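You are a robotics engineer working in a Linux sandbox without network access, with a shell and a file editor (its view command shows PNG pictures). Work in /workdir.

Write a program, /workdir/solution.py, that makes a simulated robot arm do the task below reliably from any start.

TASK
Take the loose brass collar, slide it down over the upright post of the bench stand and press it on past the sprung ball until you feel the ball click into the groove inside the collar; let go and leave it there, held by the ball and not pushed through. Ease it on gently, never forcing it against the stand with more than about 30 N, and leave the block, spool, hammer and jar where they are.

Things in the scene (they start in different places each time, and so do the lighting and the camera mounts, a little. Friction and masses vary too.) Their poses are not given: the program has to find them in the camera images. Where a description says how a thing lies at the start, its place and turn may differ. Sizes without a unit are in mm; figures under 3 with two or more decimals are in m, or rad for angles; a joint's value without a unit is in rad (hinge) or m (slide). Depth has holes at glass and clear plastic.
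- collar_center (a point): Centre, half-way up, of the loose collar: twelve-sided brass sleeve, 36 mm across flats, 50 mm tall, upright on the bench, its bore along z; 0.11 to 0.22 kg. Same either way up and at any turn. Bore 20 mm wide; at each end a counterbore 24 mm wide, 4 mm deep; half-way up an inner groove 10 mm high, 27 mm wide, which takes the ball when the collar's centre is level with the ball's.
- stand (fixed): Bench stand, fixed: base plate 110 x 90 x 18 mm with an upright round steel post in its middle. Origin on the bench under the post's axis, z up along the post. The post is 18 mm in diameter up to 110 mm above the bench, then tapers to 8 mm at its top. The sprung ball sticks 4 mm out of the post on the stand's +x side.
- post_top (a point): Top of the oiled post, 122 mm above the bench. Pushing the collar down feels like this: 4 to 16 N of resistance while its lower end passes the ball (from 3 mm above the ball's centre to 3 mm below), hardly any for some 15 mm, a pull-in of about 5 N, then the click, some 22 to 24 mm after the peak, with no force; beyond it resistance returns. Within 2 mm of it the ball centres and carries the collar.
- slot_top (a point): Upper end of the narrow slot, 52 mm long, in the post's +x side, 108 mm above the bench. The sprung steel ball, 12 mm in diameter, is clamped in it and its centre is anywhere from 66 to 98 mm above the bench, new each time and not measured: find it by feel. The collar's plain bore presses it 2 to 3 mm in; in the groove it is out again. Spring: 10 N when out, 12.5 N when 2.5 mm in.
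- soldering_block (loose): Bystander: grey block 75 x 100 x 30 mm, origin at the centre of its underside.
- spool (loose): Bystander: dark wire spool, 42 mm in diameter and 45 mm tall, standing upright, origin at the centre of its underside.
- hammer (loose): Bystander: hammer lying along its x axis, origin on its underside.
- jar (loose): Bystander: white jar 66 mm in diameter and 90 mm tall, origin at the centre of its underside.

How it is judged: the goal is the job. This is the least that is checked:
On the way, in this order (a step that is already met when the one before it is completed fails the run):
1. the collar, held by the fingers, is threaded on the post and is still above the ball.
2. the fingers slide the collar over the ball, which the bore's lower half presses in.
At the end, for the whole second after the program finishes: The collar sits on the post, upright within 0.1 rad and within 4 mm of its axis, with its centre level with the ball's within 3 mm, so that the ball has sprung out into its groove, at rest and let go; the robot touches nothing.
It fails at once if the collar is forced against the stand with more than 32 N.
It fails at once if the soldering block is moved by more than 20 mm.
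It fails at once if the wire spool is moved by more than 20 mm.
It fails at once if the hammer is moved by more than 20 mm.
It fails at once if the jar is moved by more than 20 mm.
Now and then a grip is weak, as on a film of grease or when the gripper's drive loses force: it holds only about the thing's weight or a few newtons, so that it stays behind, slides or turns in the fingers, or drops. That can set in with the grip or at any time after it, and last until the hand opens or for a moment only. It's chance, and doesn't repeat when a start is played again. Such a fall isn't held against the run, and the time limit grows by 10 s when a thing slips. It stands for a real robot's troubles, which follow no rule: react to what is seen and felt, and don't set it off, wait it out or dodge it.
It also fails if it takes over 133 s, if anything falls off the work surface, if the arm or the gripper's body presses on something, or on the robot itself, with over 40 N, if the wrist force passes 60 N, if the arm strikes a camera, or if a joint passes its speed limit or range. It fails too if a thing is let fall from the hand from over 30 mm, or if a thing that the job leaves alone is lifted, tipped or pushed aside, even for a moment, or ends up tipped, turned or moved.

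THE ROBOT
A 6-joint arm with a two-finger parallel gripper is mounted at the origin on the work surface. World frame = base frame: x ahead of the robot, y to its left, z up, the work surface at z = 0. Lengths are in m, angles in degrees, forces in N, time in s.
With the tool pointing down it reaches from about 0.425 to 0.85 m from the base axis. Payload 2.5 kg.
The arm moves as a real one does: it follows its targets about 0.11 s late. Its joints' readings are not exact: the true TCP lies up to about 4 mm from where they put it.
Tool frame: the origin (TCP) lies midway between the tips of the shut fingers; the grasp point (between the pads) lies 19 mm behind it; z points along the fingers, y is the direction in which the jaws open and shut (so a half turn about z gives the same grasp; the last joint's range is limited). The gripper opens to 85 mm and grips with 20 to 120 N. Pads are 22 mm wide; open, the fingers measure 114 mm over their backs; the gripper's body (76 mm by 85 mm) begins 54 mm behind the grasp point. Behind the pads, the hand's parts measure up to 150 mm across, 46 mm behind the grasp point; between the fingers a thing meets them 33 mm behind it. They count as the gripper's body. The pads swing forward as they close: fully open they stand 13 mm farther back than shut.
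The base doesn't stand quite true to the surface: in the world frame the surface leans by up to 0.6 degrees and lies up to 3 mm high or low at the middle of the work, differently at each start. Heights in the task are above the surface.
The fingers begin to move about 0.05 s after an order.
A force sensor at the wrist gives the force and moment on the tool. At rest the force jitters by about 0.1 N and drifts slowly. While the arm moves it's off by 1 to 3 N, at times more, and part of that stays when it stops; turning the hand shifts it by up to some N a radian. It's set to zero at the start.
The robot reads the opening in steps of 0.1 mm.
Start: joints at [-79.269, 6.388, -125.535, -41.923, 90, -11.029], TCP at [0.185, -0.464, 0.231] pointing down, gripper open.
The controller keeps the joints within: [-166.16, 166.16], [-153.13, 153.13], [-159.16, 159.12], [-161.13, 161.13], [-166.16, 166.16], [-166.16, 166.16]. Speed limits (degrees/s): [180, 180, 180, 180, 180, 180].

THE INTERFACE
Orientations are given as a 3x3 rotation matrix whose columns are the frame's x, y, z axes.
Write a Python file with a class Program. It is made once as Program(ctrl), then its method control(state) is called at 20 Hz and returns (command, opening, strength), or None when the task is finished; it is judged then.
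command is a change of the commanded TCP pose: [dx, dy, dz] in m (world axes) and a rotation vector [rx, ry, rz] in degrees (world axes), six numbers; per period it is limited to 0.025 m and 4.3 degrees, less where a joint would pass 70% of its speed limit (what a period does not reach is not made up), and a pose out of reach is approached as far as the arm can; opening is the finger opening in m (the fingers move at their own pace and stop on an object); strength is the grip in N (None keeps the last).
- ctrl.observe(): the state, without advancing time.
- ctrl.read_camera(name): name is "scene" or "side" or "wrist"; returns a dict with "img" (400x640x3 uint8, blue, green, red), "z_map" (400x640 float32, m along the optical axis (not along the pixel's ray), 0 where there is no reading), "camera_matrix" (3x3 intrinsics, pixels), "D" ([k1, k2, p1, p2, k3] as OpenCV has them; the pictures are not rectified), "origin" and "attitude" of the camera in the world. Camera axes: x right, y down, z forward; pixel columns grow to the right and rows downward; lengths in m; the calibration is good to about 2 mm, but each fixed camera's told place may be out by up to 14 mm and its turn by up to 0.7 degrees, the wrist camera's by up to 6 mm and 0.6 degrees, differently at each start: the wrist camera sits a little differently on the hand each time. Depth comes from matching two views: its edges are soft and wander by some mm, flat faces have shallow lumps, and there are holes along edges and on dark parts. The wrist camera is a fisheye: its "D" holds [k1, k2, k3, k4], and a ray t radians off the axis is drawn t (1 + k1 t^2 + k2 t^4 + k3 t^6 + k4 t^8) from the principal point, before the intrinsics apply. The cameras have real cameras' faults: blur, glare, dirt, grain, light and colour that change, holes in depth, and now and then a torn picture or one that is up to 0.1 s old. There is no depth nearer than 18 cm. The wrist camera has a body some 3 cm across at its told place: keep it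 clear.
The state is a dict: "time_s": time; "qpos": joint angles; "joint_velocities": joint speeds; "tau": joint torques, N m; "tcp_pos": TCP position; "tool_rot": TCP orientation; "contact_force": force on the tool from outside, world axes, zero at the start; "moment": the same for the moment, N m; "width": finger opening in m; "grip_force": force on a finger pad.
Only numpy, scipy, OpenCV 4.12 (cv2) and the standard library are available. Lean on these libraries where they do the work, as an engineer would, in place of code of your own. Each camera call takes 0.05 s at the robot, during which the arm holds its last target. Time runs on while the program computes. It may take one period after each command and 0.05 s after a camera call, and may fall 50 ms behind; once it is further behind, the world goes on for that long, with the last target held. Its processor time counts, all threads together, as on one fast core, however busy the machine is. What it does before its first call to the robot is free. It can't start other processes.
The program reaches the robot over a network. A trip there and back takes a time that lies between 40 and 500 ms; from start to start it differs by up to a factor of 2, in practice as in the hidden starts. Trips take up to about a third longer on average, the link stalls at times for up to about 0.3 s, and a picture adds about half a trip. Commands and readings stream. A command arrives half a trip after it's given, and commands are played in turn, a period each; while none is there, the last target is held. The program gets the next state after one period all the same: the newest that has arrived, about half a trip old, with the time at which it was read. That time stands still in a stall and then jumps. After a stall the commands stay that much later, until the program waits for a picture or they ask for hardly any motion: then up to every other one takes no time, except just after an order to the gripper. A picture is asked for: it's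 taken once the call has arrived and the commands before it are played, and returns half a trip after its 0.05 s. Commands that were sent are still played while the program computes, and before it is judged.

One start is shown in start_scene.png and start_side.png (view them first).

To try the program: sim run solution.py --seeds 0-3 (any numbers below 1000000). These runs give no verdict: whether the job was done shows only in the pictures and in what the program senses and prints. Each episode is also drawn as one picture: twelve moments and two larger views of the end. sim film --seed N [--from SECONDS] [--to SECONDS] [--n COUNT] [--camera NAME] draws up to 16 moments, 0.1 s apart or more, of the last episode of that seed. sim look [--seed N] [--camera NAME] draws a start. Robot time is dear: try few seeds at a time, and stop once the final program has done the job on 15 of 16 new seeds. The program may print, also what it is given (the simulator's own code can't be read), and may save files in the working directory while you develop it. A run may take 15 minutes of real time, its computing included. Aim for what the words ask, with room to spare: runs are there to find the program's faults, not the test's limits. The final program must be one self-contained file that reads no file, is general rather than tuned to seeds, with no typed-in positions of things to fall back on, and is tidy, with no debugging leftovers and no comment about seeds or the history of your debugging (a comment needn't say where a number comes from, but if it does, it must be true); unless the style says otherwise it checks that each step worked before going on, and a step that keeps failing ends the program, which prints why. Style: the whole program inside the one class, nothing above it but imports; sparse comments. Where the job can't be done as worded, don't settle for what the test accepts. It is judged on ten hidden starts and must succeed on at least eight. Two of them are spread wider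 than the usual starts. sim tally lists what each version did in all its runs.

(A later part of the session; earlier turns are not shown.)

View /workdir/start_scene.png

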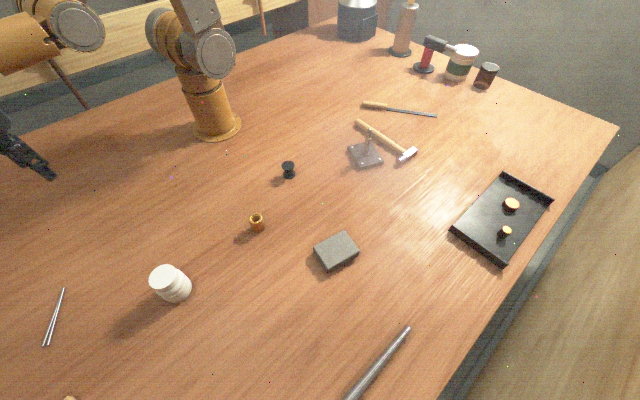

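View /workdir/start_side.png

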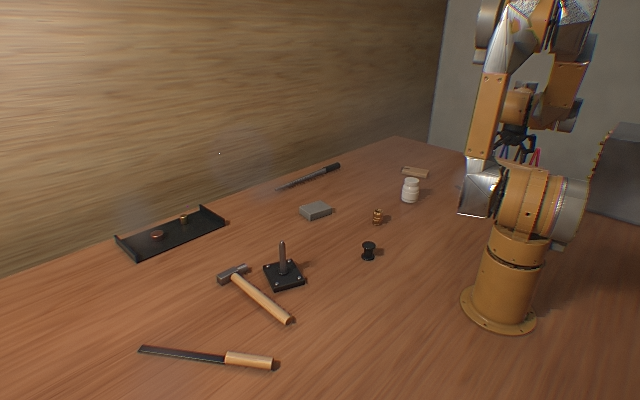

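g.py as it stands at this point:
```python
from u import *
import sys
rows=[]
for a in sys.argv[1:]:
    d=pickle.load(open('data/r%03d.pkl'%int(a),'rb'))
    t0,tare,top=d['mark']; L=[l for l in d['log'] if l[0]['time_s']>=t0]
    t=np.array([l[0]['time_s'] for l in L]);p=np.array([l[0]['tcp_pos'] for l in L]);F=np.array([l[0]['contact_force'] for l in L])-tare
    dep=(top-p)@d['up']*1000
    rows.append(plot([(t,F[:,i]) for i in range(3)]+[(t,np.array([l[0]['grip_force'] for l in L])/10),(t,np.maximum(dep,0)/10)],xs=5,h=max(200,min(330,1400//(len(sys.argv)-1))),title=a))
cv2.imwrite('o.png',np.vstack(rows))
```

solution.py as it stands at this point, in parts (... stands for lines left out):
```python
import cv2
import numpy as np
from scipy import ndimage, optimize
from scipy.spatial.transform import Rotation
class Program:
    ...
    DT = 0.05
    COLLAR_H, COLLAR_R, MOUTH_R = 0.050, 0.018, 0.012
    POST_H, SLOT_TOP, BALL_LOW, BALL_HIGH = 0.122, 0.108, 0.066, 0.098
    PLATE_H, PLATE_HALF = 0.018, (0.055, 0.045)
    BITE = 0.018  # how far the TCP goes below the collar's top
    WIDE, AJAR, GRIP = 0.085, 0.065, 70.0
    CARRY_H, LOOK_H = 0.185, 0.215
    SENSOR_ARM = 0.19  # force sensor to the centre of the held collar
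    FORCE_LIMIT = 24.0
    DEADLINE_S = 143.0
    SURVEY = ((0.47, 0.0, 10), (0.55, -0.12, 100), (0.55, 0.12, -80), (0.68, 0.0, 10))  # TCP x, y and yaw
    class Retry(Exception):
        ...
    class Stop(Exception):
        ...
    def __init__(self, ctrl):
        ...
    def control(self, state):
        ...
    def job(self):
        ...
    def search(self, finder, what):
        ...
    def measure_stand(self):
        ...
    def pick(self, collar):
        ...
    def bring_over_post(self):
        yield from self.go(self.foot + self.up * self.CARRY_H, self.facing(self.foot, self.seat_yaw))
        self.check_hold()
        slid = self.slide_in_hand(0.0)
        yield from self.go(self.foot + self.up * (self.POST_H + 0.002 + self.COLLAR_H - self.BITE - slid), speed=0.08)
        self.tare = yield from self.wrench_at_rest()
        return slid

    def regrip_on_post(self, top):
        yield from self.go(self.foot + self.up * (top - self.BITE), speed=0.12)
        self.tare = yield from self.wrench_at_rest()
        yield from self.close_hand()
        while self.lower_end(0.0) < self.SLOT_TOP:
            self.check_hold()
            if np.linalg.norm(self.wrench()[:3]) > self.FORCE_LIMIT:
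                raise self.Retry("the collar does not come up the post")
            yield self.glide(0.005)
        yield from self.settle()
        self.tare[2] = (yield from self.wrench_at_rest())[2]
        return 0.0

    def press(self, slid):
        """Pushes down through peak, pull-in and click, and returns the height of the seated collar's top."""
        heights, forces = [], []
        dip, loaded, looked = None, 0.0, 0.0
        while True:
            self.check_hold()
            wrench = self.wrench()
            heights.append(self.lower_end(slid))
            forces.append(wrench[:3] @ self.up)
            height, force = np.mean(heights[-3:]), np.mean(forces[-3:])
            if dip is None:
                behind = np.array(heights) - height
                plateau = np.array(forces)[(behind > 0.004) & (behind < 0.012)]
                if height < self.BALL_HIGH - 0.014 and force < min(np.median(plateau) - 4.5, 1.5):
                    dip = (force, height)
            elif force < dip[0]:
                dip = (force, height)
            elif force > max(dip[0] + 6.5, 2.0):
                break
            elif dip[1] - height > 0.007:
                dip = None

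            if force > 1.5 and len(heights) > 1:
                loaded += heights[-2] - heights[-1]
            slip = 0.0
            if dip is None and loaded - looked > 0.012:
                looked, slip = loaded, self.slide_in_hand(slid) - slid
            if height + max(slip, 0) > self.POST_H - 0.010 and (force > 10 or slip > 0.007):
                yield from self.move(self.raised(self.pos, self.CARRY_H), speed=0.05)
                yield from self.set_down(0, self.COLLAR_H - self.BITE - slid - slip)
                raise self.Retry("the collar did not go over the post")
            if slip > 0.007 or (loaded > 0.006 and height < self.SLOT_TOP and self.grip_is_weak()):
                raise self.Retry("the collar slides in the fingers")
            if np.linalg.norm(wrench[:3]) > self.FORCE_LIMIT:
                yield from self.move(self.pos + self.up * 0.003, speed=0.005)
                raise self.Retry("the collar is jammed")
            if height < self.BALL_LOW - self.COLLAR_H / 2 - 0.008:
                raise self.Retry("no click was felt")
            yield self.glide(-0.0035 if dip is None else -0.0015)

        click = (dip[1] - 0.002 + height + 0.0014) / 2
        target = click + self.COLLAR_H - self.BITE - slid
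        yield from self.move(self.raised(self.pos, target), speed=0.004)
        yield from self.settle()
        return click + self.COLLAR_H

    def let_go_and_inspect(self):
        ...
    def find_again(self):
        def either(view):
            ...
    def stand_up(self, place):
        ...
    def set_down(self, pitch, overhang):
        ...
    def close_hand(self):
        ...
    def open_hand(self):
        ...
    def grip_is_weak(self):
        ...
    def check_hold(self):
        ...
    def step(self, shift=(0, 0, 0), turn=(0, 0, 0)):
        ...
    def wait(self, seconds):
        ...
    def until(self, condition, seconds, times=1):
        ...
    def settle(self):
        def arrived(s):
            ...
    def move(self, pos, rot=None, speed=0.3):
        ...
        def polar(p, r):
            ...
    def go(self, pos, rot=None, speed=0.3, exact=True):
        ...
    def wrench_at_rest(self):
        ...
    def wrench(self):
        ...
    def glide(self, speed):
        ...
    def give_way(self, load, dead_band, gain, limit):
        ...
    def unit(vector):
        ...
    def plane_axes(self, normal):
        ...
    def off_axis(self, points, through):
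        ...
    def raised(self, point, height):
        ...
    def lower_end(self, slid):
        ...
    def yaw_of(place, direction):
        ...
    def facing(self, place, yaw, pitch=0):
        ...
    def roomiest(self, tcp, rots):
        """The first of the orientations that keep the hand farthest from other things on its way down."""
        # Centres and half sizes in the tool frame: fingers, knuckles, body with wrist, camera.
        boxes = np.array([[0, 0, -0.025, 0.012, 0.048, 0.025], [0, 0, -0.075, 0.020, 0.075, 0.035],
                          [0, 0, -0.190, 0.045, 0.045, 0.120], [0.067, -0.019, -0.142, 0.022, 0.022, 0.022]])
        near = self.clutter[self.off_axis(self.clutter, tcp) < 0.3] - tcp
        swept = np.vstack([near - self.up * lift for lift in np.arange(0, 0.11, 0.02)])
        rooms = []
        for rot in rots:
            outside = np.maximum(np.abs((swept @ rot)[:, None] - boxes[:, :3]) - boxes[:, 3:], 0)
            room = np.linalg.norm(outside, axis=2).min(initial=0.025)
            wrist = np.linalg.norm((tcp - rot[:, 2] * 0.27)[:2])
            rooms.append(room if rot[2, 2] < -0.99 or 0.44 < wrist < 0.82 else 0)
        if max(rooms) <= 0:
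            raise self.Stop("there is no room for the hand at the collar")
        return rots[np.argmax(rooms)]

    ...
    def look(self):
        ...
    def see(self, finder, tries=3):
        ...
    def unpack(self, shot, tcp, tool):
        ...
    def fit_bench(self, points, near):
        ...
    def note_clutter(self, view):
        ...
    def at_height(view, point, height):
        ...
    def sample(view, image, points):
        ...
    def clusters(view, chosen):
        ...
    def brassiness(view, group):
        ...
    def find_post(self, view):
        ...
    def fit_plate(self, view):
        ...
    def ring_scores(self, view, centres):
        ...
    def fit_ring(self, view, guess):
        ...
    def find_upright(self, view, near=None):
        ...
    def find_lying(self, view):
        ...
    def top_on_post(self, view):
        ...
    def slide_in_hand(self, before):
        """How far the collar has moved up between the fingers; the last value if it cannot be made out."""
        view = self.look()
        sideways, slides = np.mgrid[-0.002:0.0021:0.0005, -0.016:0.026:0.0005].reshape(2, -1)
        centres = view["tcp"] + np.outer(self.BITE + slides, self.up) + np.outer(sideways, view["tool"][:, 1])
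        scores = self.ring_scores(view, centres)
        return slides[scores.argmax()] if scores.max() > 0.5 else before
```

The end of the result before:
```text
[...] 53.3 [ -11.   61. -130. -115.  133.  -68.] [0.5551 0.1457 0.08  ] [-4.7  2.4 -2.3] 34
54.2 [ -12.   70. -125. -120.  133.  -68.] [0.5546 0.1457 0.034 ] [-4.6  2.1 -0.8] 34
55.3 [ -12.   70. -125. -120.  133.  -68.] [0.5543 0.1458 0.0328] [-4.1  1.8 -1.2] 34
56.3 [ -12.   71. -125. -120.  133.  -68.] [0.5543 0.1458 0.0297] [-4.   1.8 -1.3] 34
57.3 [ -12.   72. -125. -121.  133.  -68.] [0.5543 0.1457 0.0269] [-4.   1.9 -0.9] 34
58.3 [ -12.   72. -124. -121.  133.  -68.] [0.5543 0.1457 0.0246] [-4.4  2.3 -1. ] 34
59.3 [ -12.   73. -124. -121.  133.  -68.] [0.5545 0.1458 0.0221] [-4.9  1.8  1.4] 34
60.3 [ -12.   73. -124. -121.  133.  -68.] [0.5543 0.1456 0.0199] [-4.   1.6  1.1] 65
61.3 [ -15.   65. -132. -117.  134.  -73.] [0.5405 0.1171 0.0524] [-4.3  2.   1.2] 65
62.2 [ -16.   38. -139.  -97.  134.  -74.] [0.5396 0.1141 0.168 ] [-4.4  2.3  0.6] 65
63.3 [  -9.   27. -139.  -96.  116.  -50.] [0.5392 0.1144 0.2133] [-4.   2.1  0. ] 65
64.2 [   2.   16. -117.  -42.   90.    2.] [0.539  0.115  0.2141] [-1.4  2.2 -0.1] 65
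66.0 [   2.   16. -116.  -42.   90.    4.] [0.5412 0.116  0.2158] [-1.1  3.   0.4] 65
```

```bash
cd /workdir; python3 - <<'E'
s=open('solution.py').read()
def rep(a,b):
    global s
    assert s.count(a)==1,(a,s.count(a)); s=s.replace(a,b)
rep("""            wrist = np.linalg.norm((tcp - rot[:, 2] * 0.27)[:2])
            rooms.append(room if rot[2, 2] < -0.99 or 0.44 < wrist < 0.82 else 0)
""","""            # Fingers that point away from the base would bring the forearm down towards the bench.
            wrist = (tcp - rot[:, 2] * 0.27)[:2]
            reachable = rot[:2, 2] @ self.unit(wrist) < -0.05 and 0.44 < np.linalg.norm(wrist) < 0.8
            rooms.append(room if rot[2, 2] < -0.99 or reachable else 0)
""")
rep("""        yield from self.go(self.foot + self.up * (top - self.BITE), speed=0.12)
        self.tare = yield from self.wrench_at_rest()
        yield from self.close_hand()
        while self.lower_end(0.0) < self.SLOT_TOP:
""","""        \"\"\"Takes a fresh grip on the threaded collar and draws it back above the ball.\"\"\"
        yield from self.go(self.foot + self.up * max(top - self.BITE, self.POST_H - 0.05), speed=0.12)
        self.tare = yield from self.wrench_at_rest()
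        # Lower down the post's top nears the inside of the hand, so the rest of the way goes by feel.
        while (self.pos - self.foot) @ self.up > top - 0.012 and self.wrench()[2] < 4:
            yield self.glide(-0.004)
        slid = top - self.BITE - (self.pos - self.foot) @ self.up
        yield from self.close_hand()
        while self.lower_end(slid) < self.SLOT_TOP:
""")
rep("""[2]
        return 0.0
""","""[2]
        return slid
""")
open('solution.py','w').write(s)
E
cat > faultC.py <<'E'

_Dev = Program
class Program(_Dev):
    # light grip that the pad force does not reveal
    done=False
    def grip_is_weak(self): return False
    def glide(self,speed):
        if not self.done and speed<0 and self.wrench()[2]>2:
            if self.opening==0: self.opening=self.state['width']
            if self.state['grip_force']>2.5:
                self.opening+=0.00002; return self.step()
            self.done=True; print('loose',self.state['time_s'],self.opening)
        return super().glide(speed)
E
cat > faultD.py <<'E'

_Dev = Program
class Program(_Dev):
    # misses the post once
    done=False
    def bring_over_post(self):
        f=self.foot.copy()
        if not self.done: self.foot=f+np.array([0.0,0.014,0])
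        self.done=True
        r=yield from super().bring_over_post(); self.foot=f; return r
E
cat > faultE.py <<'E'

_Dev = Program
class Program(_Dev):
    # pushes the collar through once
    done=False
    def press(self,slid):
        r=yield from super().press(slid)
        if not self.done:
            self.done=True
            while self.lower_end(slid)>0.03: yield self.glide(-0.004)
        return r
E
for x in C D E; do cat solution.py devtail.py fault$x.py > dev$x.py; done;  sim run devC.py --seeds 10; sim run devD.py --seeds 11; sim run devE.py --seeds 6
```

```text
seed 10: ran (97.3 s, 0.25 s of it while the program computed)
  peaks (forces smoothed over 0.04 s; joint_speed as a share of its limit): {'wrist_N': 9.79, 'joint_speed': 0.45}
  printed:
    data/r010.pkl
    t 22.2 slide -2.0 grip 72
    loose 47.5583 0.037143999999999885
    t 51.5 slide 7.0 grip 0
    Trying again at 52 s: the collar slides in the fingers
    top 0.12111193506971427
    t 85.0 slide -1.5 grip 73
    seated top 102.4 rest force [ 6.7646 -2.5933  1.4736]
    top 0.10038095922810547
    Done: the collar clicked in, its centre 75 mm above the bench.
seed 10 drawn, picture: /workdir/pics/film_12_10.png
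1 run
seed 11: ran (96.25 s, 0.09 s of it while the program computed)
  peaks (forces smoothed over 0.04 s; joint_speed as a share of its limit): {'wrist_N': 13.41, 'joint_speed': 0.5}
  printed:
    data/r011.pkl
    t 24.4 slide -3.0 grip 70
    Trying again at 40 s: the collar did not go over the post
    top None
    top None
    t 60.8 slide -3.0 grip 70
    t 83.7 slide -3.0 grip 70
    seated top 104.9 rest force [ 1.1363 -1.5756  1.664 ]
    top 0.10558503874874858
    Done: the collar clicked in, its centre 81 mm above the bench.
seed 11 drawn, picture: /workdir/pics/film_13_11.png
1 run
seed 6: ran (111.52 s, 0.38 s of it while the program computed)
  peaks (forces smoothed over 0.04 s; joint_speed as a share of its limit): {'wrist_N': 17.26, 'joint_speed': 0.5}
  printed:
    data/r012.pkl
    t 22.3 slide -2.5 grip 70
    t 38.1 slide -2.5 grip 70
    seated top 116.6 rest force [-0.6764  0.6117 -0.4012]
    top 0.06847768205912928
    The collar is not where it clicked.
    t 100.6 slide -8.5 grip 72
    seated top 119.3 rest force [-0.2217  0.3395  0.4096]
    top 0.117010456777736
    Done: the collar clicked in, its centre 92 mm above the bench.
seed 6 drawn, picture: /workdir/pics/film_14_6.png
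1 run
```

```bash
cd /workdir; python3 g.py 10 11 12
```

View /workdir/o.png

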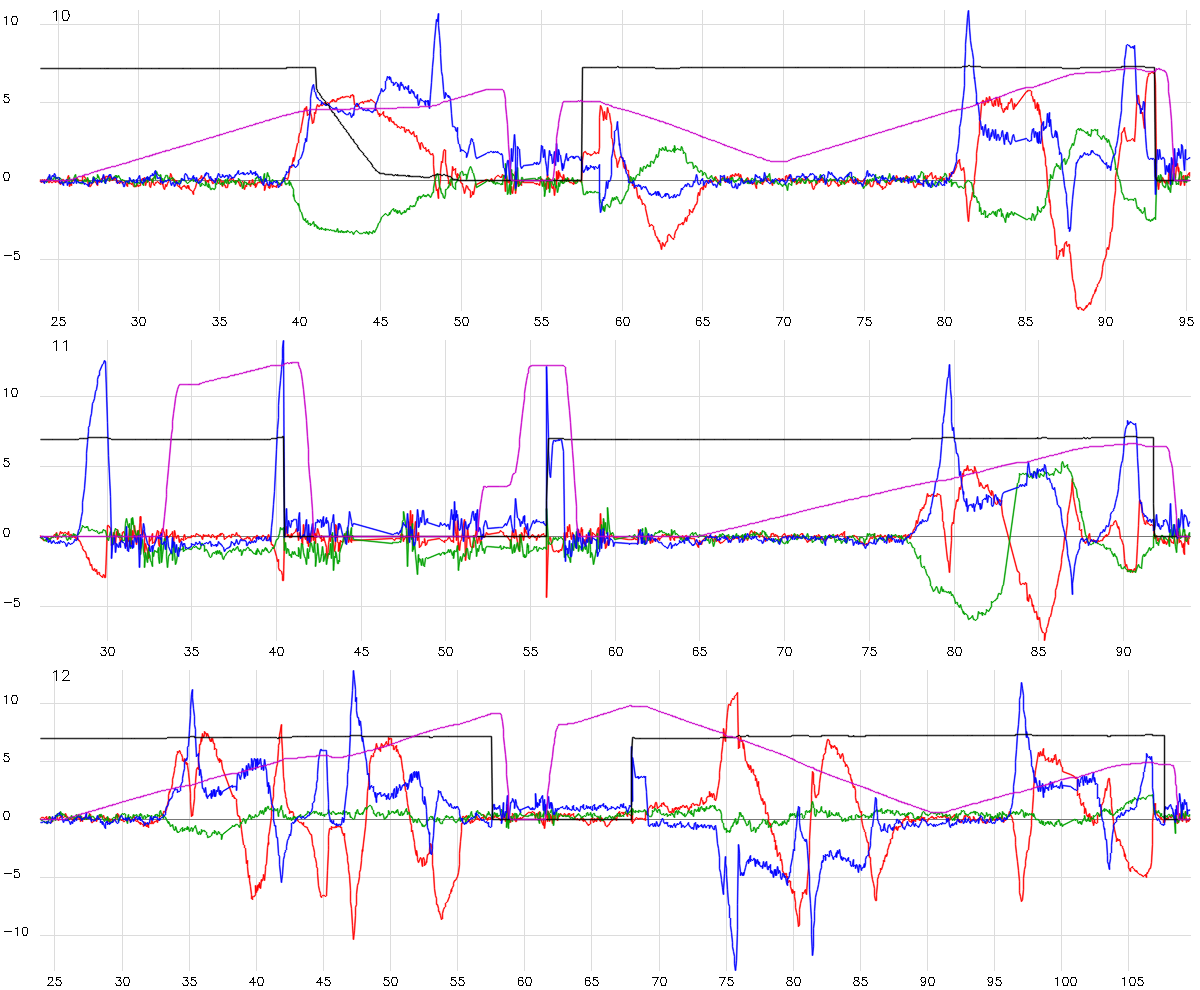

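```bash
cd /workdir; python3 - <<'E'
s=open('solution.py').read()
def rep(a,b):
    global s
    assert s.count(a)==1,(a,s.count(a)); s=s.replace(a,b)
rep("if force > 1.5 and len(heights) > 1:","if force > 1.2 and len(heights) > 1:")
rep("""            if slip > 0.007 or (loaded > 0.006 and height < self.SLOT_TOP and self.grip_is_weak()):
""","""            on_ball = dip is None and loaded > 0.006 and force > 2.5 and height < self.SLOT_TOP
            if slip > 0.007 or (on_ball and self.grip_is_weak()):
""")
rep('''raise self.Retry("the collar slides in the fingers")''','''raise self.Retry("the grip gives way under the push")''')
rep("""        click = (dip[1]""","""        # The click lies between the strongest pull-in and the return of resistance.
        click = (dip[1]""")
open('solution.py','w').write(s)
E
sed -n 1,250p solution.py; awk 'length>120' solution.py; sim run solution.py --seeds 100-107
```

```text
import cv2
import numpy as np
from scipy import ndimage, optimize
from scipy.spatial.transform import Rotation


class Program:
    """Finds collar and stand with the wrist camera, then presses the collar on by feel until the ball clicks."""

    DT = 0.05
    COLLAR_H, COLLAR_R, MOUTH_R = 0.050, 0.018, 0.012
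    POST_H, SLOT_TOP, BALL_LOW, BALL_HIGH = 0.122, 0.108, 0.066, 0.098
    PLATE_H, PLATE_HALF = 0.018, (0.055, 0.045)
    BITE = 0.018  # how far the TCP goes below the collar's top
    WIDE, AJAR, GRIP = 0.085, 0.065, 70.0
    CARRY_H, LOOK_H = 0.185, 0.215
    SENSOR_ARM = 0.19  # force sensor to the centre of the held collar
    FORCE_LIMIT = 24.0
    DEADLINE_S = 143.0
    SURVEY = ((0.47, 0.0, 10), (0.55, -0.12, 100), (0.55, 0.12, -80), (0.68, 0.0, 10))  # TCP x, y and yaw

    class Retry(Exception):
        pass

    class Stop(Exception):
        pass

    def __init__(self, ctrl):
        self.ctrl = ctrl
        self.state = ctrl.observe()
        self.pos = np.array(self.state["tcp_pos"], float)
        self.rot = np.array(self.state["tool_rot"], float)
        self.opening = self.WIDE
        self.up = np.array([0.0, 0.0, 1.0])
        self.mount_turn, self.mount_shift = np.eye(3), np.zeros(3)
        self.rays = self.foot = self.seat_yaw = self.home = self.tare = None
        self.clutter = np.empty((0, 3))
        self.steps = self.job()

    def control(self, state):
        self.state = state
        try:
            if state["time_s"] > self.DEADLINE_S:
                raise self.Stop("the time is up")
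            return next(self.steps, None)
        except self.Stop as why:
            print("Stopped:", why)
            return None

    # The job

    def job(self):
        self.foot, view = yield from self.search(self.find_post, "the stand")
        collar = self.find_upright(view)
        self.note_clutter(view)
        yield from self.measure_stand()
        if collar is None:
            collar, _ = yield from self.search(self.find_upright, "the collar")
        self.home = collar - self.up * self.COLLAR_H
        self.clutter = self.clutter[self.off_axis(self.clutter, collar) > 0.035]

        threaded = None
        for _ in range(4):
            try:
                if threaded is None:
                    yield from self.pick(collar)
                    slid = yield from self.bring_over_post()
                else:
                    slid = yield from self.regrip_on_post(threaded)
                seated = yield from self.press(slid)
                threaded = yield from self.let_go_and_inspect()
                # A short slip in the fingers leaves the collar higher than reckoned, but never lower.
                if threaded is not None and -0.007 < threaded - seated < 0.015:
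                    print(f"Done: the collar clicked in, its centre {1000 * threaded - 25:.0f} mm above the bench.")
                    return
                print("The collar is not where it clicked.")
            except self.Retry as why:
                print(f"Trying again at {self.state['time_s']:.0f} s: {why}")
                threaded = yield from self.let_go_and_inspect()
            if threaded is None:
                collar = yield from self.find_again()
        raise self.Stop("the collar was not seated in four attempts")

    def search(self, finder, what):
        for x, y, yaw in self.SURVEY:
            place = np.array([x, y, 0.27])
            yield from self.go(place, self.facing(place, yaw), speed=0.45, exact=False)
            found, view = self.see(finder, tries=2)
            if found is not None:
                return found, view
        raise self.Stop(f"{what} was not found")

    def measure_stand(self):
        """Two views a near half turn apart separate the stand's pose from the camera's mounting error."""
        plates, views = [], []
        for yaw in (-85, 85):
            yield from self.go(self.foot + self.up * 0.2, self.facing(self.foot, yaw))
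            plate, view = self.see(self.fit_plate)
            if plate is None:
                raise self.Stop("the stand's plate could not be measured")
            plates.append(plate)
            views.append(view)
            self.note_clutter(view)
        design = np.vstack([np.c_[np.eye(2), -v["tool"][:2, :2]] for v in views])
        lean = np.linalg.solve(design, np.concatenate([v["normal"][:2] for v in views]))
        self.up = self.unit(np.r_[lean[:2], 1])
        self.mount_turn = Rotation.from_rotvec([lean[3], -lean[2], 0]).as_matrix()
        feet = np.array([v["origin"] + v["tool"] @ self.mount_turn @ v["tool"].T @ (foot - v["origin"])
                         for v, (foot, _) in zip(views, plates)])
        fit = np.linalg.solve(design, feet[:, :2].ravel())
        if np.linalg.norm(fit[2:]) > 0.015 or abs(plates[0][1] @ plates[1][1]) < 0.99:
            raise self.Stop("the two views of the stand disagree")
        self.foot, self.mount_shift = np.r_[fit[:2], feet[:, 2].mean()], np.r_[fit[2:], 0]
        # The jaws go in line with the ball, so that its push cannot turn the collar between the pads.
        self.seat_yaw = self.yaw_of(self.foot, plates[0][1]) % 180 - 90

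    def pick(self, collar):
        grip = collar - self.up * self.BITE
        yaws = sorted(range(-90, 91, 10), key=lambda yaw: abs(yaw - self.seat_yaw))
        rot = self.roomiest(grip, [self.facing(collar, yaw) for yaw in yaws])
        self.opening = self.AJAR
        yield from self.move(self.raised(collar, self.CARRY_H), rot)
        yield from self.go(collar + self.up * 0.07)
        top, _ = self.see(lambda view: self.find_upright(view, near=collar))
        if top is None:
            raise self.Retry("the collar is not where it was seen")
        yield from self.go(top - self.up * self.BITE, speed=0.12)
        yield from self.close_hand()
        yield from self.move(self.raised(self.pos, self.CARRY_H), speed=0.2)
        self.check_hold()

    def bring_over_post(self):
        yield from self.go(self.foot + self.up * self.CARRY_H, self.facing(self.foot, self.seat_yaw))
        self.check_hold()
        slid = self.slide_in_hand(0.0)
        yield from self.go(self.foot + self.up * (self.POST_H + 0.002 + self.COLLAR_H - self.BITE - slid), speed=0.08)
        self.tare = yield from self.wrench_at_rest()
        return slid

    def regrip_on_post(self, top):
        """Takes a fresh grip on the threaded collar and draws it back above the ball."""
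        yield from self.go(self.foot + self.up * max(top - self.BITE, self.POST_H - 0.05), speed=0.12)
        self.tare = yield from self.wrench_at_rest()
        # Lower down the post's top nears the inside of the hand, so the rest of the way goes by feel.
        while (self.pos - self.foot) @ self.up > top - 0.012 and self.wrench()[2] < 4:
            yield self.glide(-0.004)
        slid = top - self.BITE - (self.pos - self.foot) @ self.up
        yield from self.close_hand()
        while self.lower_end(slid) < self.SLOT_TOP:
            self.check_hold()
            if np.linalg.norm(self.wrench()[:3]) > self.FORCE_LIMIT:
                raise self.Retry("the collar does not come up the post")
            yield self.glide(0.005)
        yield from self.settle()
        self.tare[2] = (yield from self.wrench_at_rest())[2]
        return slid

    def press(self, slid):
        """Pushes down through peak, pull-in and click, and returns the height of the seated collar's top."""
        heights, forces = [], []
        dip, loaded, looked = None, 0.0, 0.0
        while True:
            self.check_hold()
            wrench = self.wrench()
            heights.append(self.lower_end(slid))
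            forces.append(wrench[:3] @ self.up)
            height, force = np.mean(heights[-3:]), np.mean(forces[-3:])
            if dip is None:
                behind = np.array(heights) - height
                plateau = np.array(forces)[(behind > 0.004) & (behind < 0.012)]
                if height < self.BALL_HIGH - 0.014 and force < min(np.median(plateau) - 4.5, 1.5):
                    dip = (force, height)
            elif force < dip[0]:
                dip = (force, height)
            elif force > max(dip[0] + 6.5, 2.0):
                break
            elif dip[1] - height > 0.007:
                dip = None

            if force > 1.2 and len(heights) > 1:
                loaded += heights[-2] - heights[-1]
            slip = 0.0
            if dip is None and loaded - looked > 0.012:
                looked, slip = loaded, self.slide_in_hand(slid) - slid
            if height + max(slip, 0) > self.POST_H - 0.010 and (force > 10 or slip > 0.007):
                yield from self.move(self.raised(self.pos, self.CARRY_H), speed=0.05)
                yield from self.set_down(0, self.COLLAR_H - self.BITE - slid - slip)
                raise self.Retry("the collar did not go over the post")
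            on_ball = dip is None and loaded > 0.006 and force > 2.5 and height < self.SLOT_TOP
            if slip > 0.007 or (on_ball and self.grip_is_weak()):
                raise self.Retry("the grip gives way under the push")
            if np.linalg.norm(wrench[:3]) > self.FORCE_LIMIT:
                yield from self.move(self.pos + self.up * 0.003, speed=0.005)
                raise self.Retry("the collar is jammed")
            if height < self.BALL_LOW - self.COLLAR_H / 2 - 0.008:
                raise self.Retry("no click was felt")
            yield self.glide(-0.0035 if dip is None else -0.0015)

        # The click lies between the strongest pull-in and the return of resistance.
        click = (dip[1] - 0.002 + height + 0.0014) / 2
        target = click + self.COLLAR_H - self.BITE - slid
        yield from self.move(self.raised(self.pos, target), speed=0.004)
        yield from self.settle()
        return click + self.COLLAR_H

    def let_go_and_inspect(self):
        """Returns the height of the collar's top if it is on the post."""
        yield from self.open_hand()
        yield from self.move(self.raised(self.pos, self.LOOK_H), speed=0.2)
        yield from self.go(self.foot + self.up * self.LOOK_H, self.facing(self.foot, self.seat_yaw))
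        return self.see(self.top_on_post, tries=2)[0]

    def find_again(self):
        def either(view):
            upright = self.find_upright(view)
            return self.find_lying(view) if upright is None else (upright, None)

        self.opening = self.WIDE
        for _ in range(3):
            found, _ = self.see(either, tries=1)
            if found is None:
                found, _ = yield from self.search(either, "the collar")
            place, axis = found
            if axis is None:
                return place
            try:
                yield from self.stand_up(place)
            except self.Retry as why:
                print("Standing the collar up failed:", why)
            yield from self.open_hand()
            yield from self.move(self.pos - self.rot[:, 2] * 0.05, speed=0.1)
            yield from self.move(self.raised(self.pos, self.LOOK_H))
            yield from self.go(self.pos, self.facing(self.pos, 0))
        raise self.Stop("the fallen collar could not be stood up")

    def stand_up(self, place):
        """Grips the lying collar with the hand leaning one way and sets it down leaning the other way."""
        yield from self.go(self.raised(place, self.CARRY_H), self.facing(place, 0))
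        found, _ = self.see(self.find_lying)
        if found is None:
            raise self.Retry("the collar is not where it was seen")
        centre, axis = found
        grip = centre - self.up * 0.003
        along = (self.yaw_of(centre, axis) + 90) % 180 - 90
        yaws = [yaw for yaw in (along, along - np.copysign(180, along)) if abs(yaw) <= 125]
        rot = self.roomiest(grip, [self.facing(centre, yaw, pitch) for yaw in yaws for pitch in (45, -45)])
        self.opening = self.AJAR
        yield from self.move(self.raised(grip, self.CARRY_H), rot)
        yield from self.go(grip, speed=0.15)
        yield from self.close_hand()
seed 100: ran (58.25 s, 0.07 s of it while the program computed)
  peaks (forces smoothed over 0.04 s; joint_speed as a share of its limit): {'wrist_N': 10.41, 'joint_speed': 0.56}
  printed:
    Done: the collar clicked in, its centre 74 mm above the bench.
seed 101: ran (56.48 s, 0.05 s of it while the program computed)
  peaks (forces smoothed over 0.04 s; joint_speed as a share of its limit): {'wrist_N': 9.45, 'joint_speed': 0.53}
  printed:
    Done: the collar clicked in, its centre 86 mm above the bench.
seed 102: ran (60.66 s, 0.19 s of it while the program computed)
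  peaks (forces smoothed over 0.04 s; joint_speed as a share of its limit): {'wrist_N': 10.29, 'joint_speed': 0.45}
  printed:
    Done: the collar clicked in, its centre 76 mm above the bench.
seed 103: ran (50.0 s)
  peaks (forces smoothed over 0.04 s; joint_speed as a share of its limit): {'wrist_N': 10.45, 'joint_speed': 0.54}
  printed:
    Done: the collar clicked in, its centre 89 mm above the bench.
seed 104: ran (64.83 s, 0.17 s of it while the program computed)
  peaks (forces smoothed over 0.04 s; joint_speed as a share of its limit): {'wrist_N': 10.67, 'joint_speed': 0.56}
  printed:
    Trying again at 17 s: the grip is not firm
    Done: the collar clicked in, its centre 82 mm above the bench.
seed 105: ran (52.05 s, 0.06 s of it while the program computed)
  peaks (forces smoothed over 0.04 s; joint_speed as a share of its limit): {'wrist_N': 12.86, 'joint_speed': 0.55}
  printed:
    Done: the collar clicked in, its centre 88 mm above the bench.
seed 106: ran (67.92 s, 0.05 s of it while the program computed)
  peaks (forces smoothed over 0.04 s; joint_speed as a share of its limit): {'wrist_N': 14.69, 'joint_speed': 0.47}
  printed:
    Done: the collar clicked in, its centre 67 mm above the bench.
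seed 107: ran (63.38 s, 0.05 s of it while the program computed)
  peaks (forces smoothed over 0.04 s; joint_speed as a share of its limit): {'wrist_N': 12.45, 'joint_speed': 0.5}
  printed:
    Done: the collar clicked in, its centre 71 mm above the bench.
seed 100 drawn, picture: /workdir/pics/film_22_100.png
seed 101 drawn, picture: /workdir/pics/film_22_101.png
seed 102 drawn, picture: /workdir/pics/film_22_102.png
seed 103 drawn, picture: /workdir/pics/film_22_103.png
seed 104 drawn, picture: /workdir/pics/film_22_104.png
seed 105 drawn, picture: /workdir/pics/film_22_105.png
seed 106 drawn, picture: /workdir/pics/film_22_106.png
seed 107 drawn, picture: /workdir/pics/film_22_107.png
8 run
```

```bash
cd /workdir; sim run solution.py --seeds 108-115
```

```text
seed 108: ran (56.63 s, 0.13 s of it while the program computed)
  peaks (forces smoothed over 0.04 s; joint_speed as a share of its limit): {'wrist_N': 11.81, 'joint_speed': 0.49}
  printed:
    Done: the collar clicked in, its centre 82 mm above the bench.
seed 109: ran (57.45 s, 0.14 s of it while the program computed)
  peaks (forces smoothed over 0.04 s; joint_speed as a share of its limit): {'wrist_N': 11.02, 'joint_speed': 0.58}
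  printed:
    Done: the collar clicked in, its centre 82 mm above the bench.
seed 110: ran (59.78 s, 0.14 s of it while the program computed)
  peaks (forces smoothed over 0.04 s; joint_speed as a share of its limit): {'wrist_N': 9.59, 'joint_speed': 0.49}
  printed:
    Done: the collar clicked in, its centre 73 mm above the bench.
seed 111: ran (53.98 s, 0.09 s of it while the program computed)
  peaks (forces smoothed over 0.04 s; joint_speed as a share of its limit): {'wrist_N': 10.32, 'joint_speed': 0.48}
  printed:
    Done: the collar clicked in, its centre 88 mm above the bench.
seed 112: ran (51.91 s, 0.16 s of it while the program computed)
  peaks (forces smoothed over 0.04 s; joint_speed as a share of its limit): {'wrist_N': 9.26, 'joint_speed': 0.52}
  printed:
    Done: the collar clicked in, its centre 91 mm above the bench.
seed 113: ran (58.18 s, 0.11 s of it while the program computed)
  peaks (forces smoothed over 0.04 s; joint_speed as a share of its limit): {'wrist_N': 14.13, 'joint_speed': 0.57}
  printed:
    Done: the collar clicked in, its centre 84 mm above the bench.
seed 114: ran (60.38 s, 0.19 s of it while the program computed)
  peaks (forces smoothed over 0.04 s; joint_speed as a share of its limit): {'wrist_N': 8.98, 'joint_speed': 0.57}
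  printed:
    Done: the collar clicked in, its centre 65 mm above the bench.
seed 115: ran (66.18 s, 0.12 s of it while the program computed)
  peaks (forces smoothed over 0.04 s; joint_speed as a share of its limit): {'wrist_N': 10.75, 'joint_speed': 0.46}
  printed:
    Done: the collar clicked in, its centre 71 mm above the bench.
seed 108 drawn, picture: /workdir/pics/film_30_108.png
seed 109 drawn, picture: /workdir/pics/film_30_109.png
seed 110 drawn, picture: /workdir/pics/film_30_110.png
seed 111 drawn, picture: /workdir/pics/film_30_111.png
seed 112 drawn, picture: /workdir/pics/film_30_112.png
seed 113 drawn, picture: /workdir/pics/film_30_113.png
seed 114 drawn, picture: /workdir/pics/film_30_114.png
seed 115 drawn, picture: /workdir/pics/film_30_115.png
8 run
```

```bash
cd /workdir; python3 - <<'E'
import cv2,glob,numpy as np
fs=sorted(glob.glob('pics/film_22_1??.png')+glob.glob('pics/film_30_1??.png'),key=lambda f:f[-7:])
T=[];S=[]
for f in fs:
    im=cv2.imread(f); a=im[:225,:300]; b=im[450:675,900:]
    t=np.hstack([a,b,cv2.convertScaleAbs(cv2.absdiff(a,b),alpha=2)]); cv2.putText(t,f[-7:-4],(605,215),0,0.7,(255,255,255),2); T.append(t)
    s=cv2.resize(im[675+170:675+370,600+150:600+450],None,fx=1.5,fy=1.5,interpolation=cv2.INTER_CUBIC); cv2.putText(s,f[-7:-4],(5,25),0,0.7,(255,255,255),2); S.append(s)
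cv2.imwrite('o.png',np.vstack([np.hstack(T[i:i+2]) for i in range(0,16,2)]))
cv2.imwrite('i.png',np.vstack([np.hstack(S[i:i+4]) for i in range(0,16,4)]))
E
sim tally
```

View /workdir/o.png

View /workdir/i.png

```text
version 1, probe.py: 1 runs, on seeds 1; peak wrist force 3 N, highest fall 0 mm, largest shift of a thing to be left alone 0 mm
version 2, dev.py: 1 runs, on seeds 1; peak wrist force 19 N, highest fall 0 mm, largest shift of a thing to be left alone 0 mm
version 3, dev.py: 3 runs, on seeds 2-4; peak wrist force 14 N, highest fall 0 mm, largest shift of a thing to be left alone 0 mm
version 4, dev.py: 4 runs, on seeds 5-8; peak wrist force 12 N, highest fall 0 mm, largest shift of a thing to be left alone 0 mm
version 5, devA.py: 1 runs, on seeds 9; peak wrist force 10 N, highest fall 5 mm, largest shift of a thing to be left alone 0 mm
version 6, devB.py: 1 runs, on seeds 7; peak wrist force 11 N, highest fall 22 mm, largest shift of a thing to be left alone 0 mm
version 7, devC.py: 1 runs, on seeds 10; peak wrist force 10 N, highest fall 0 mm, largest shift of a thing to be left alone 0 mm
version 8, devD.py: 1 runs, on seeds 11; peak wrist force 13 N, highest fall 0 mm, largest shift of a thing to be left alone 0 mm
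version 9, devE.py: 1 runs, on seeds 6; peak wrist force 17 N, highest fall 6 mm, largest shift of a thing to be left alone 0 mm
version 10, solution.py as it stands: 16 runs, on seeds 100-115; peak wrist force 15 N, highest fall 0 mm, largest shift of a thing to be left alone 0 mm
```

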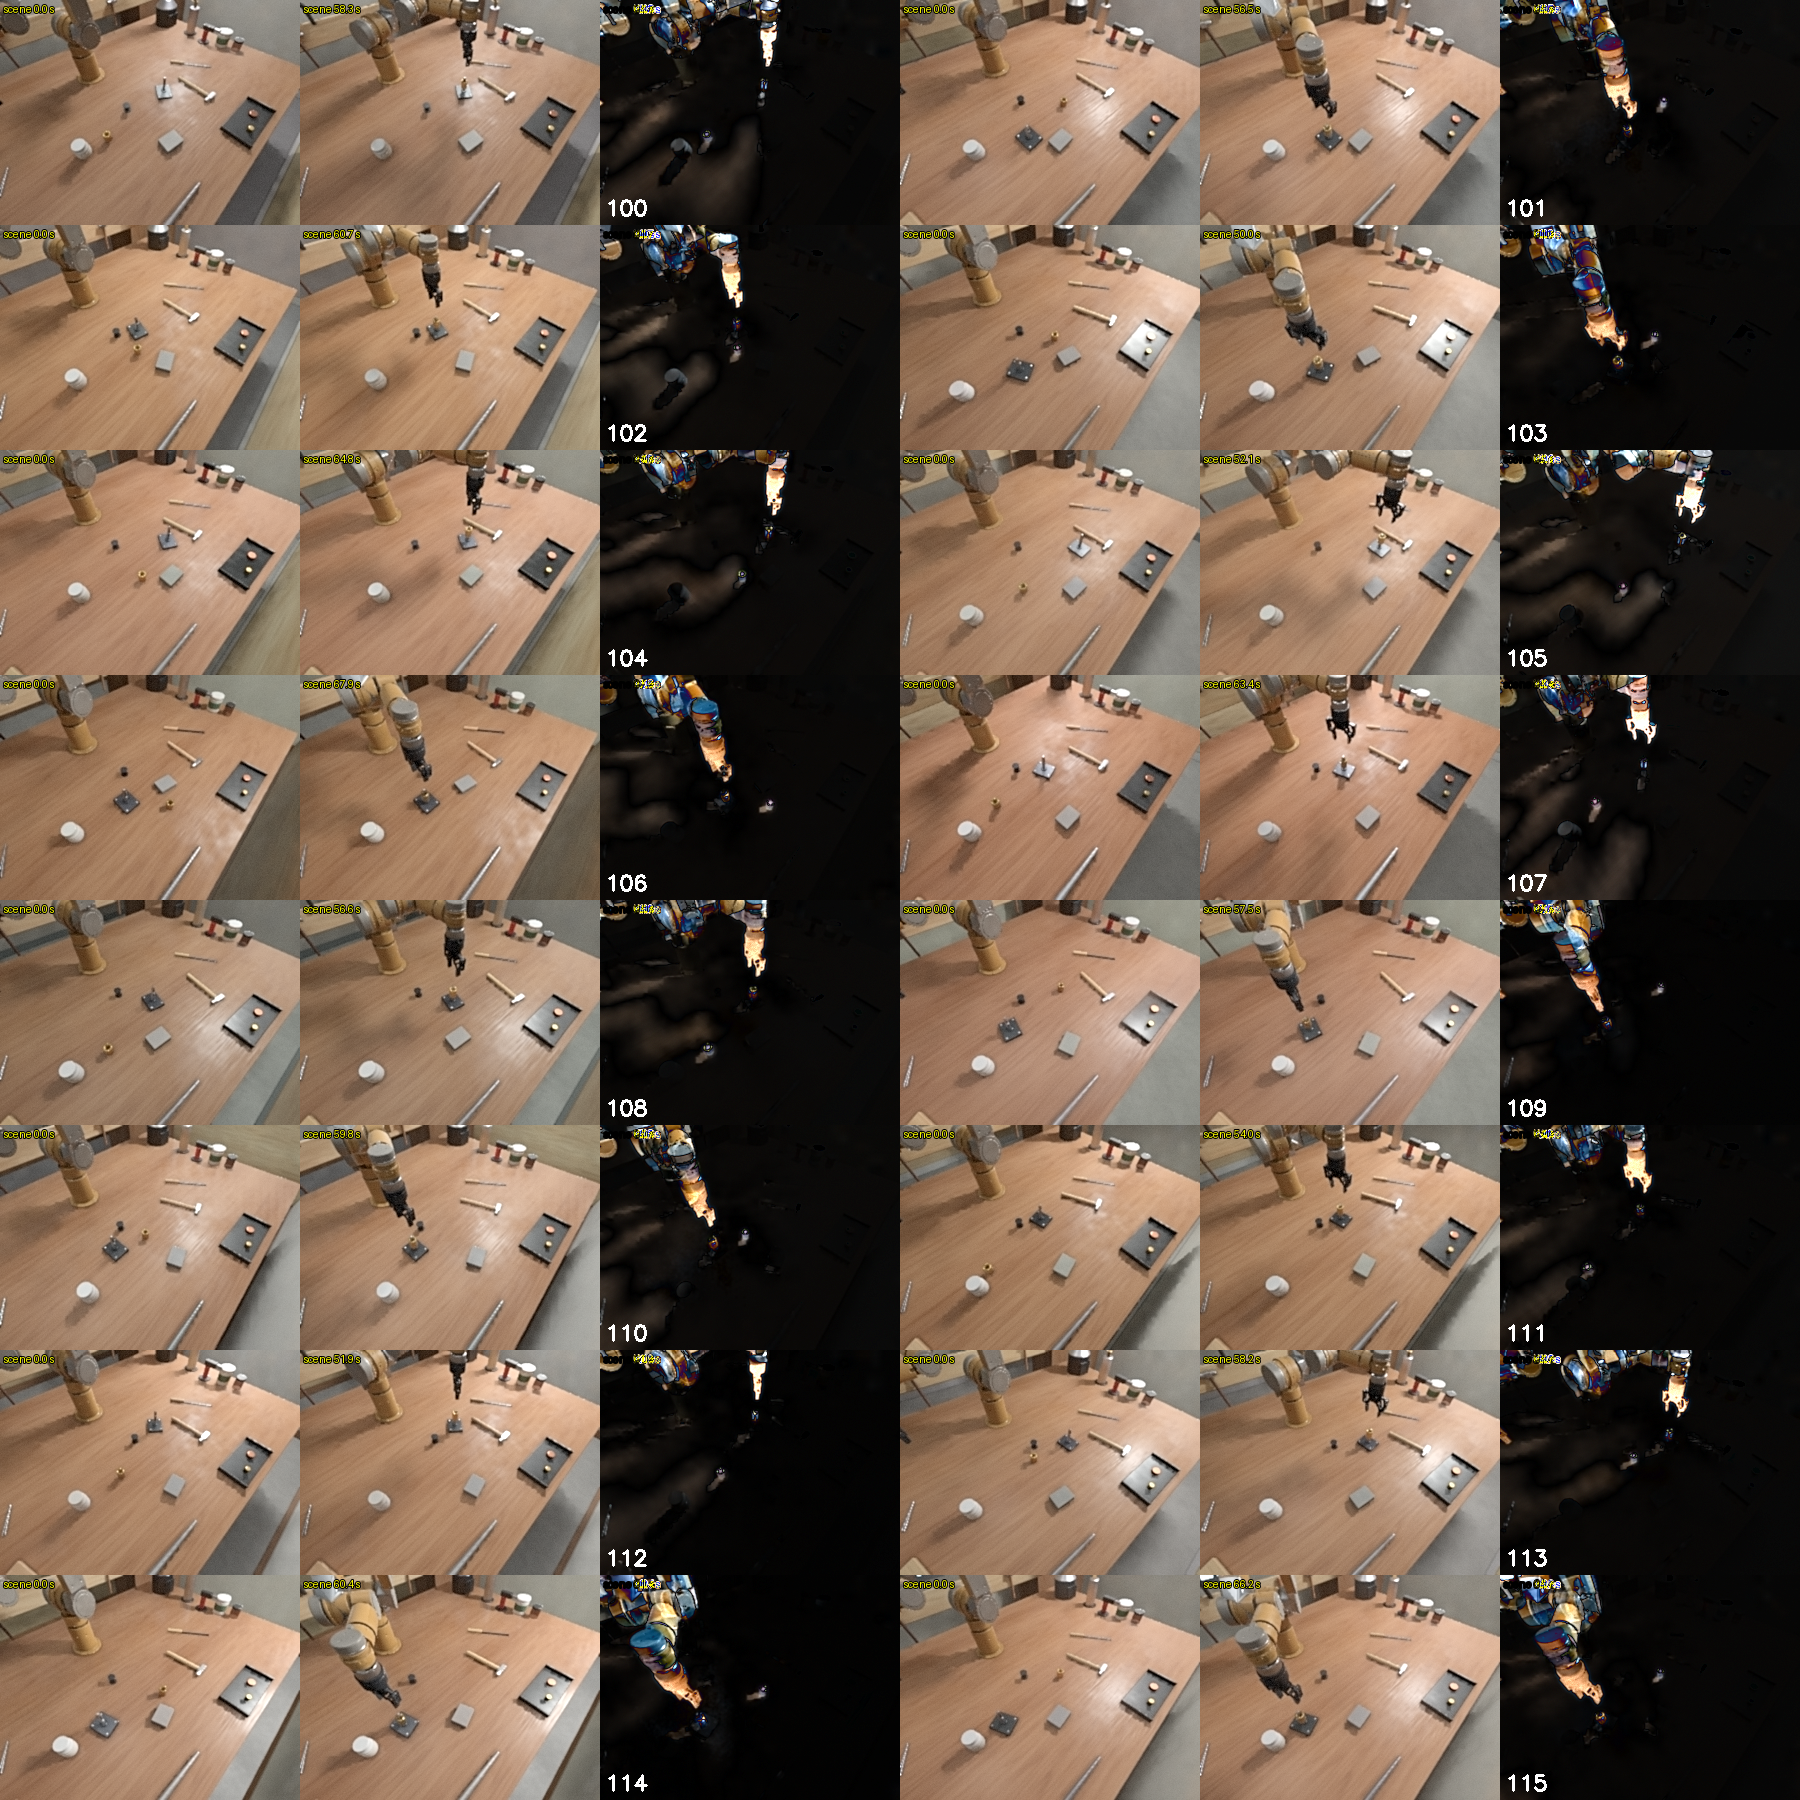

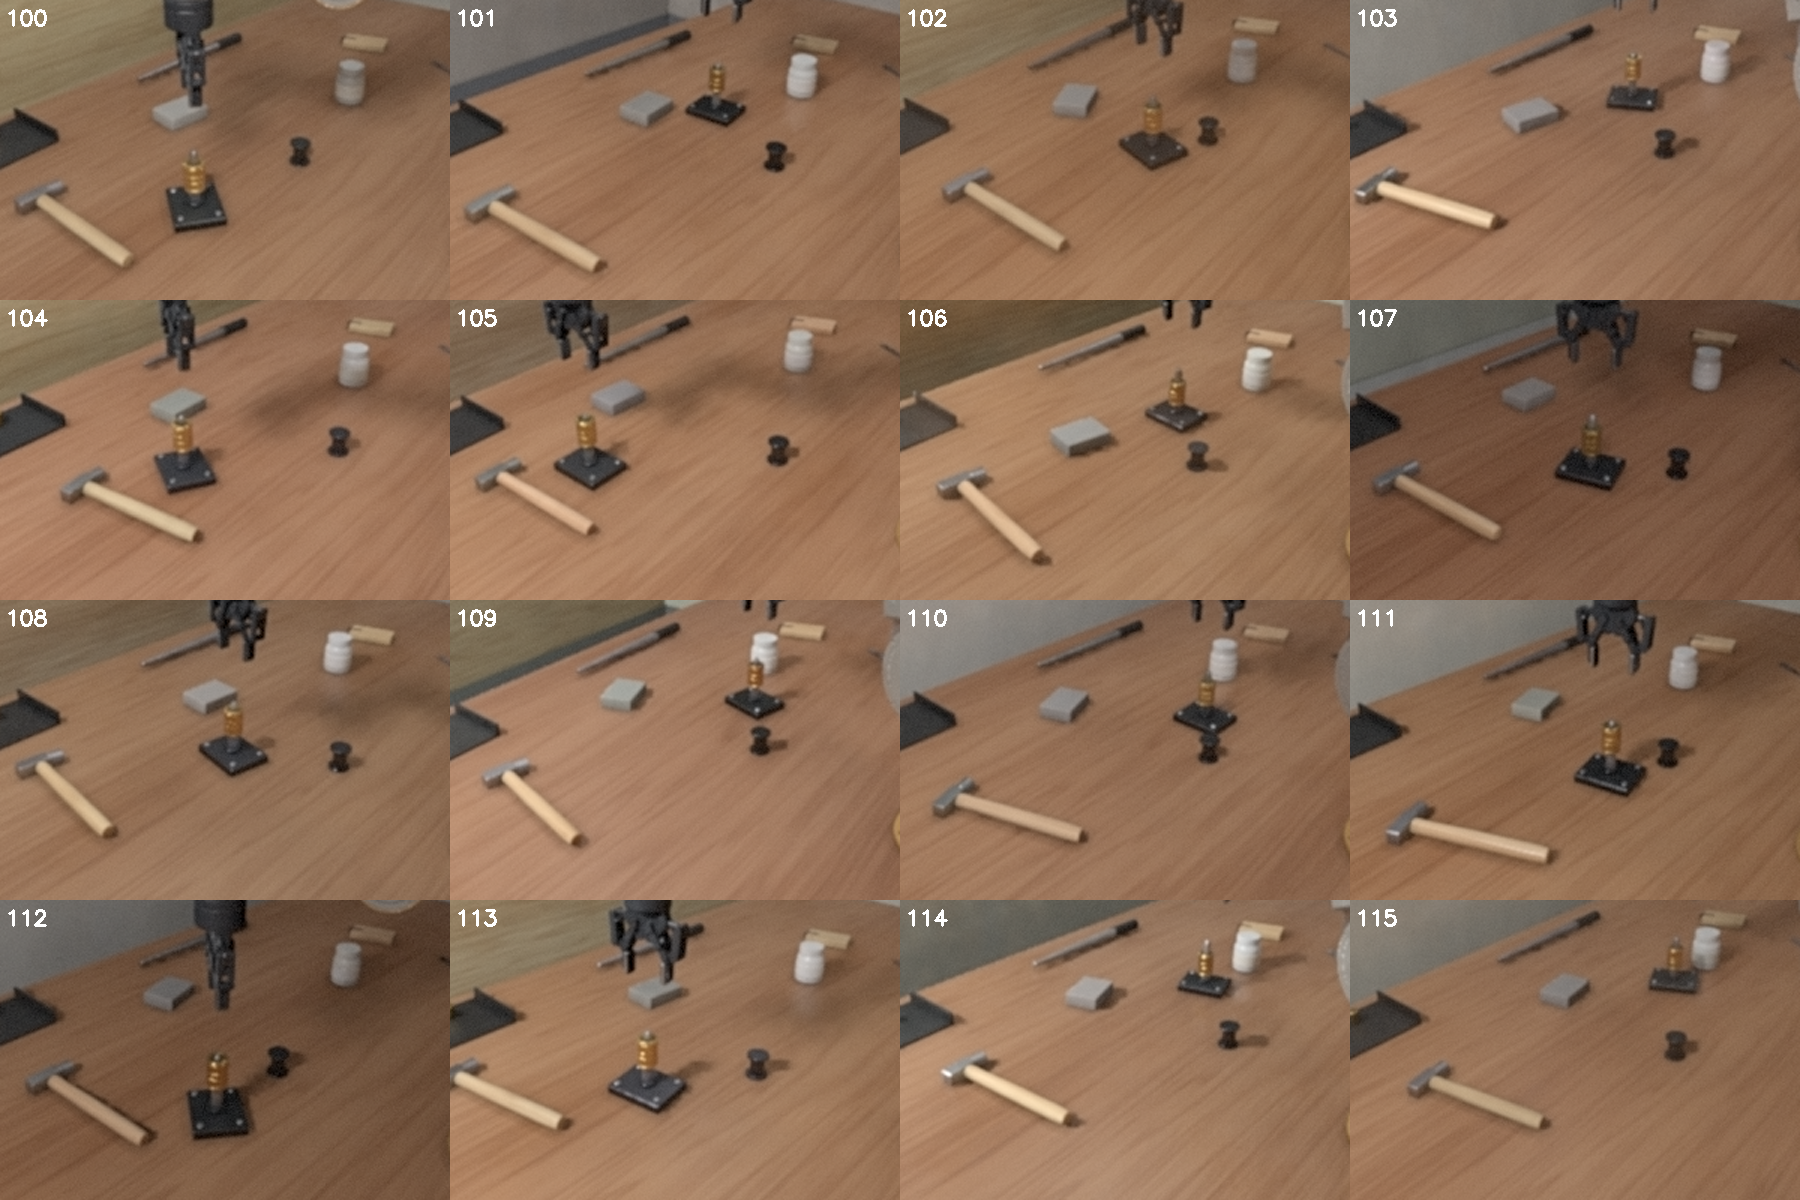

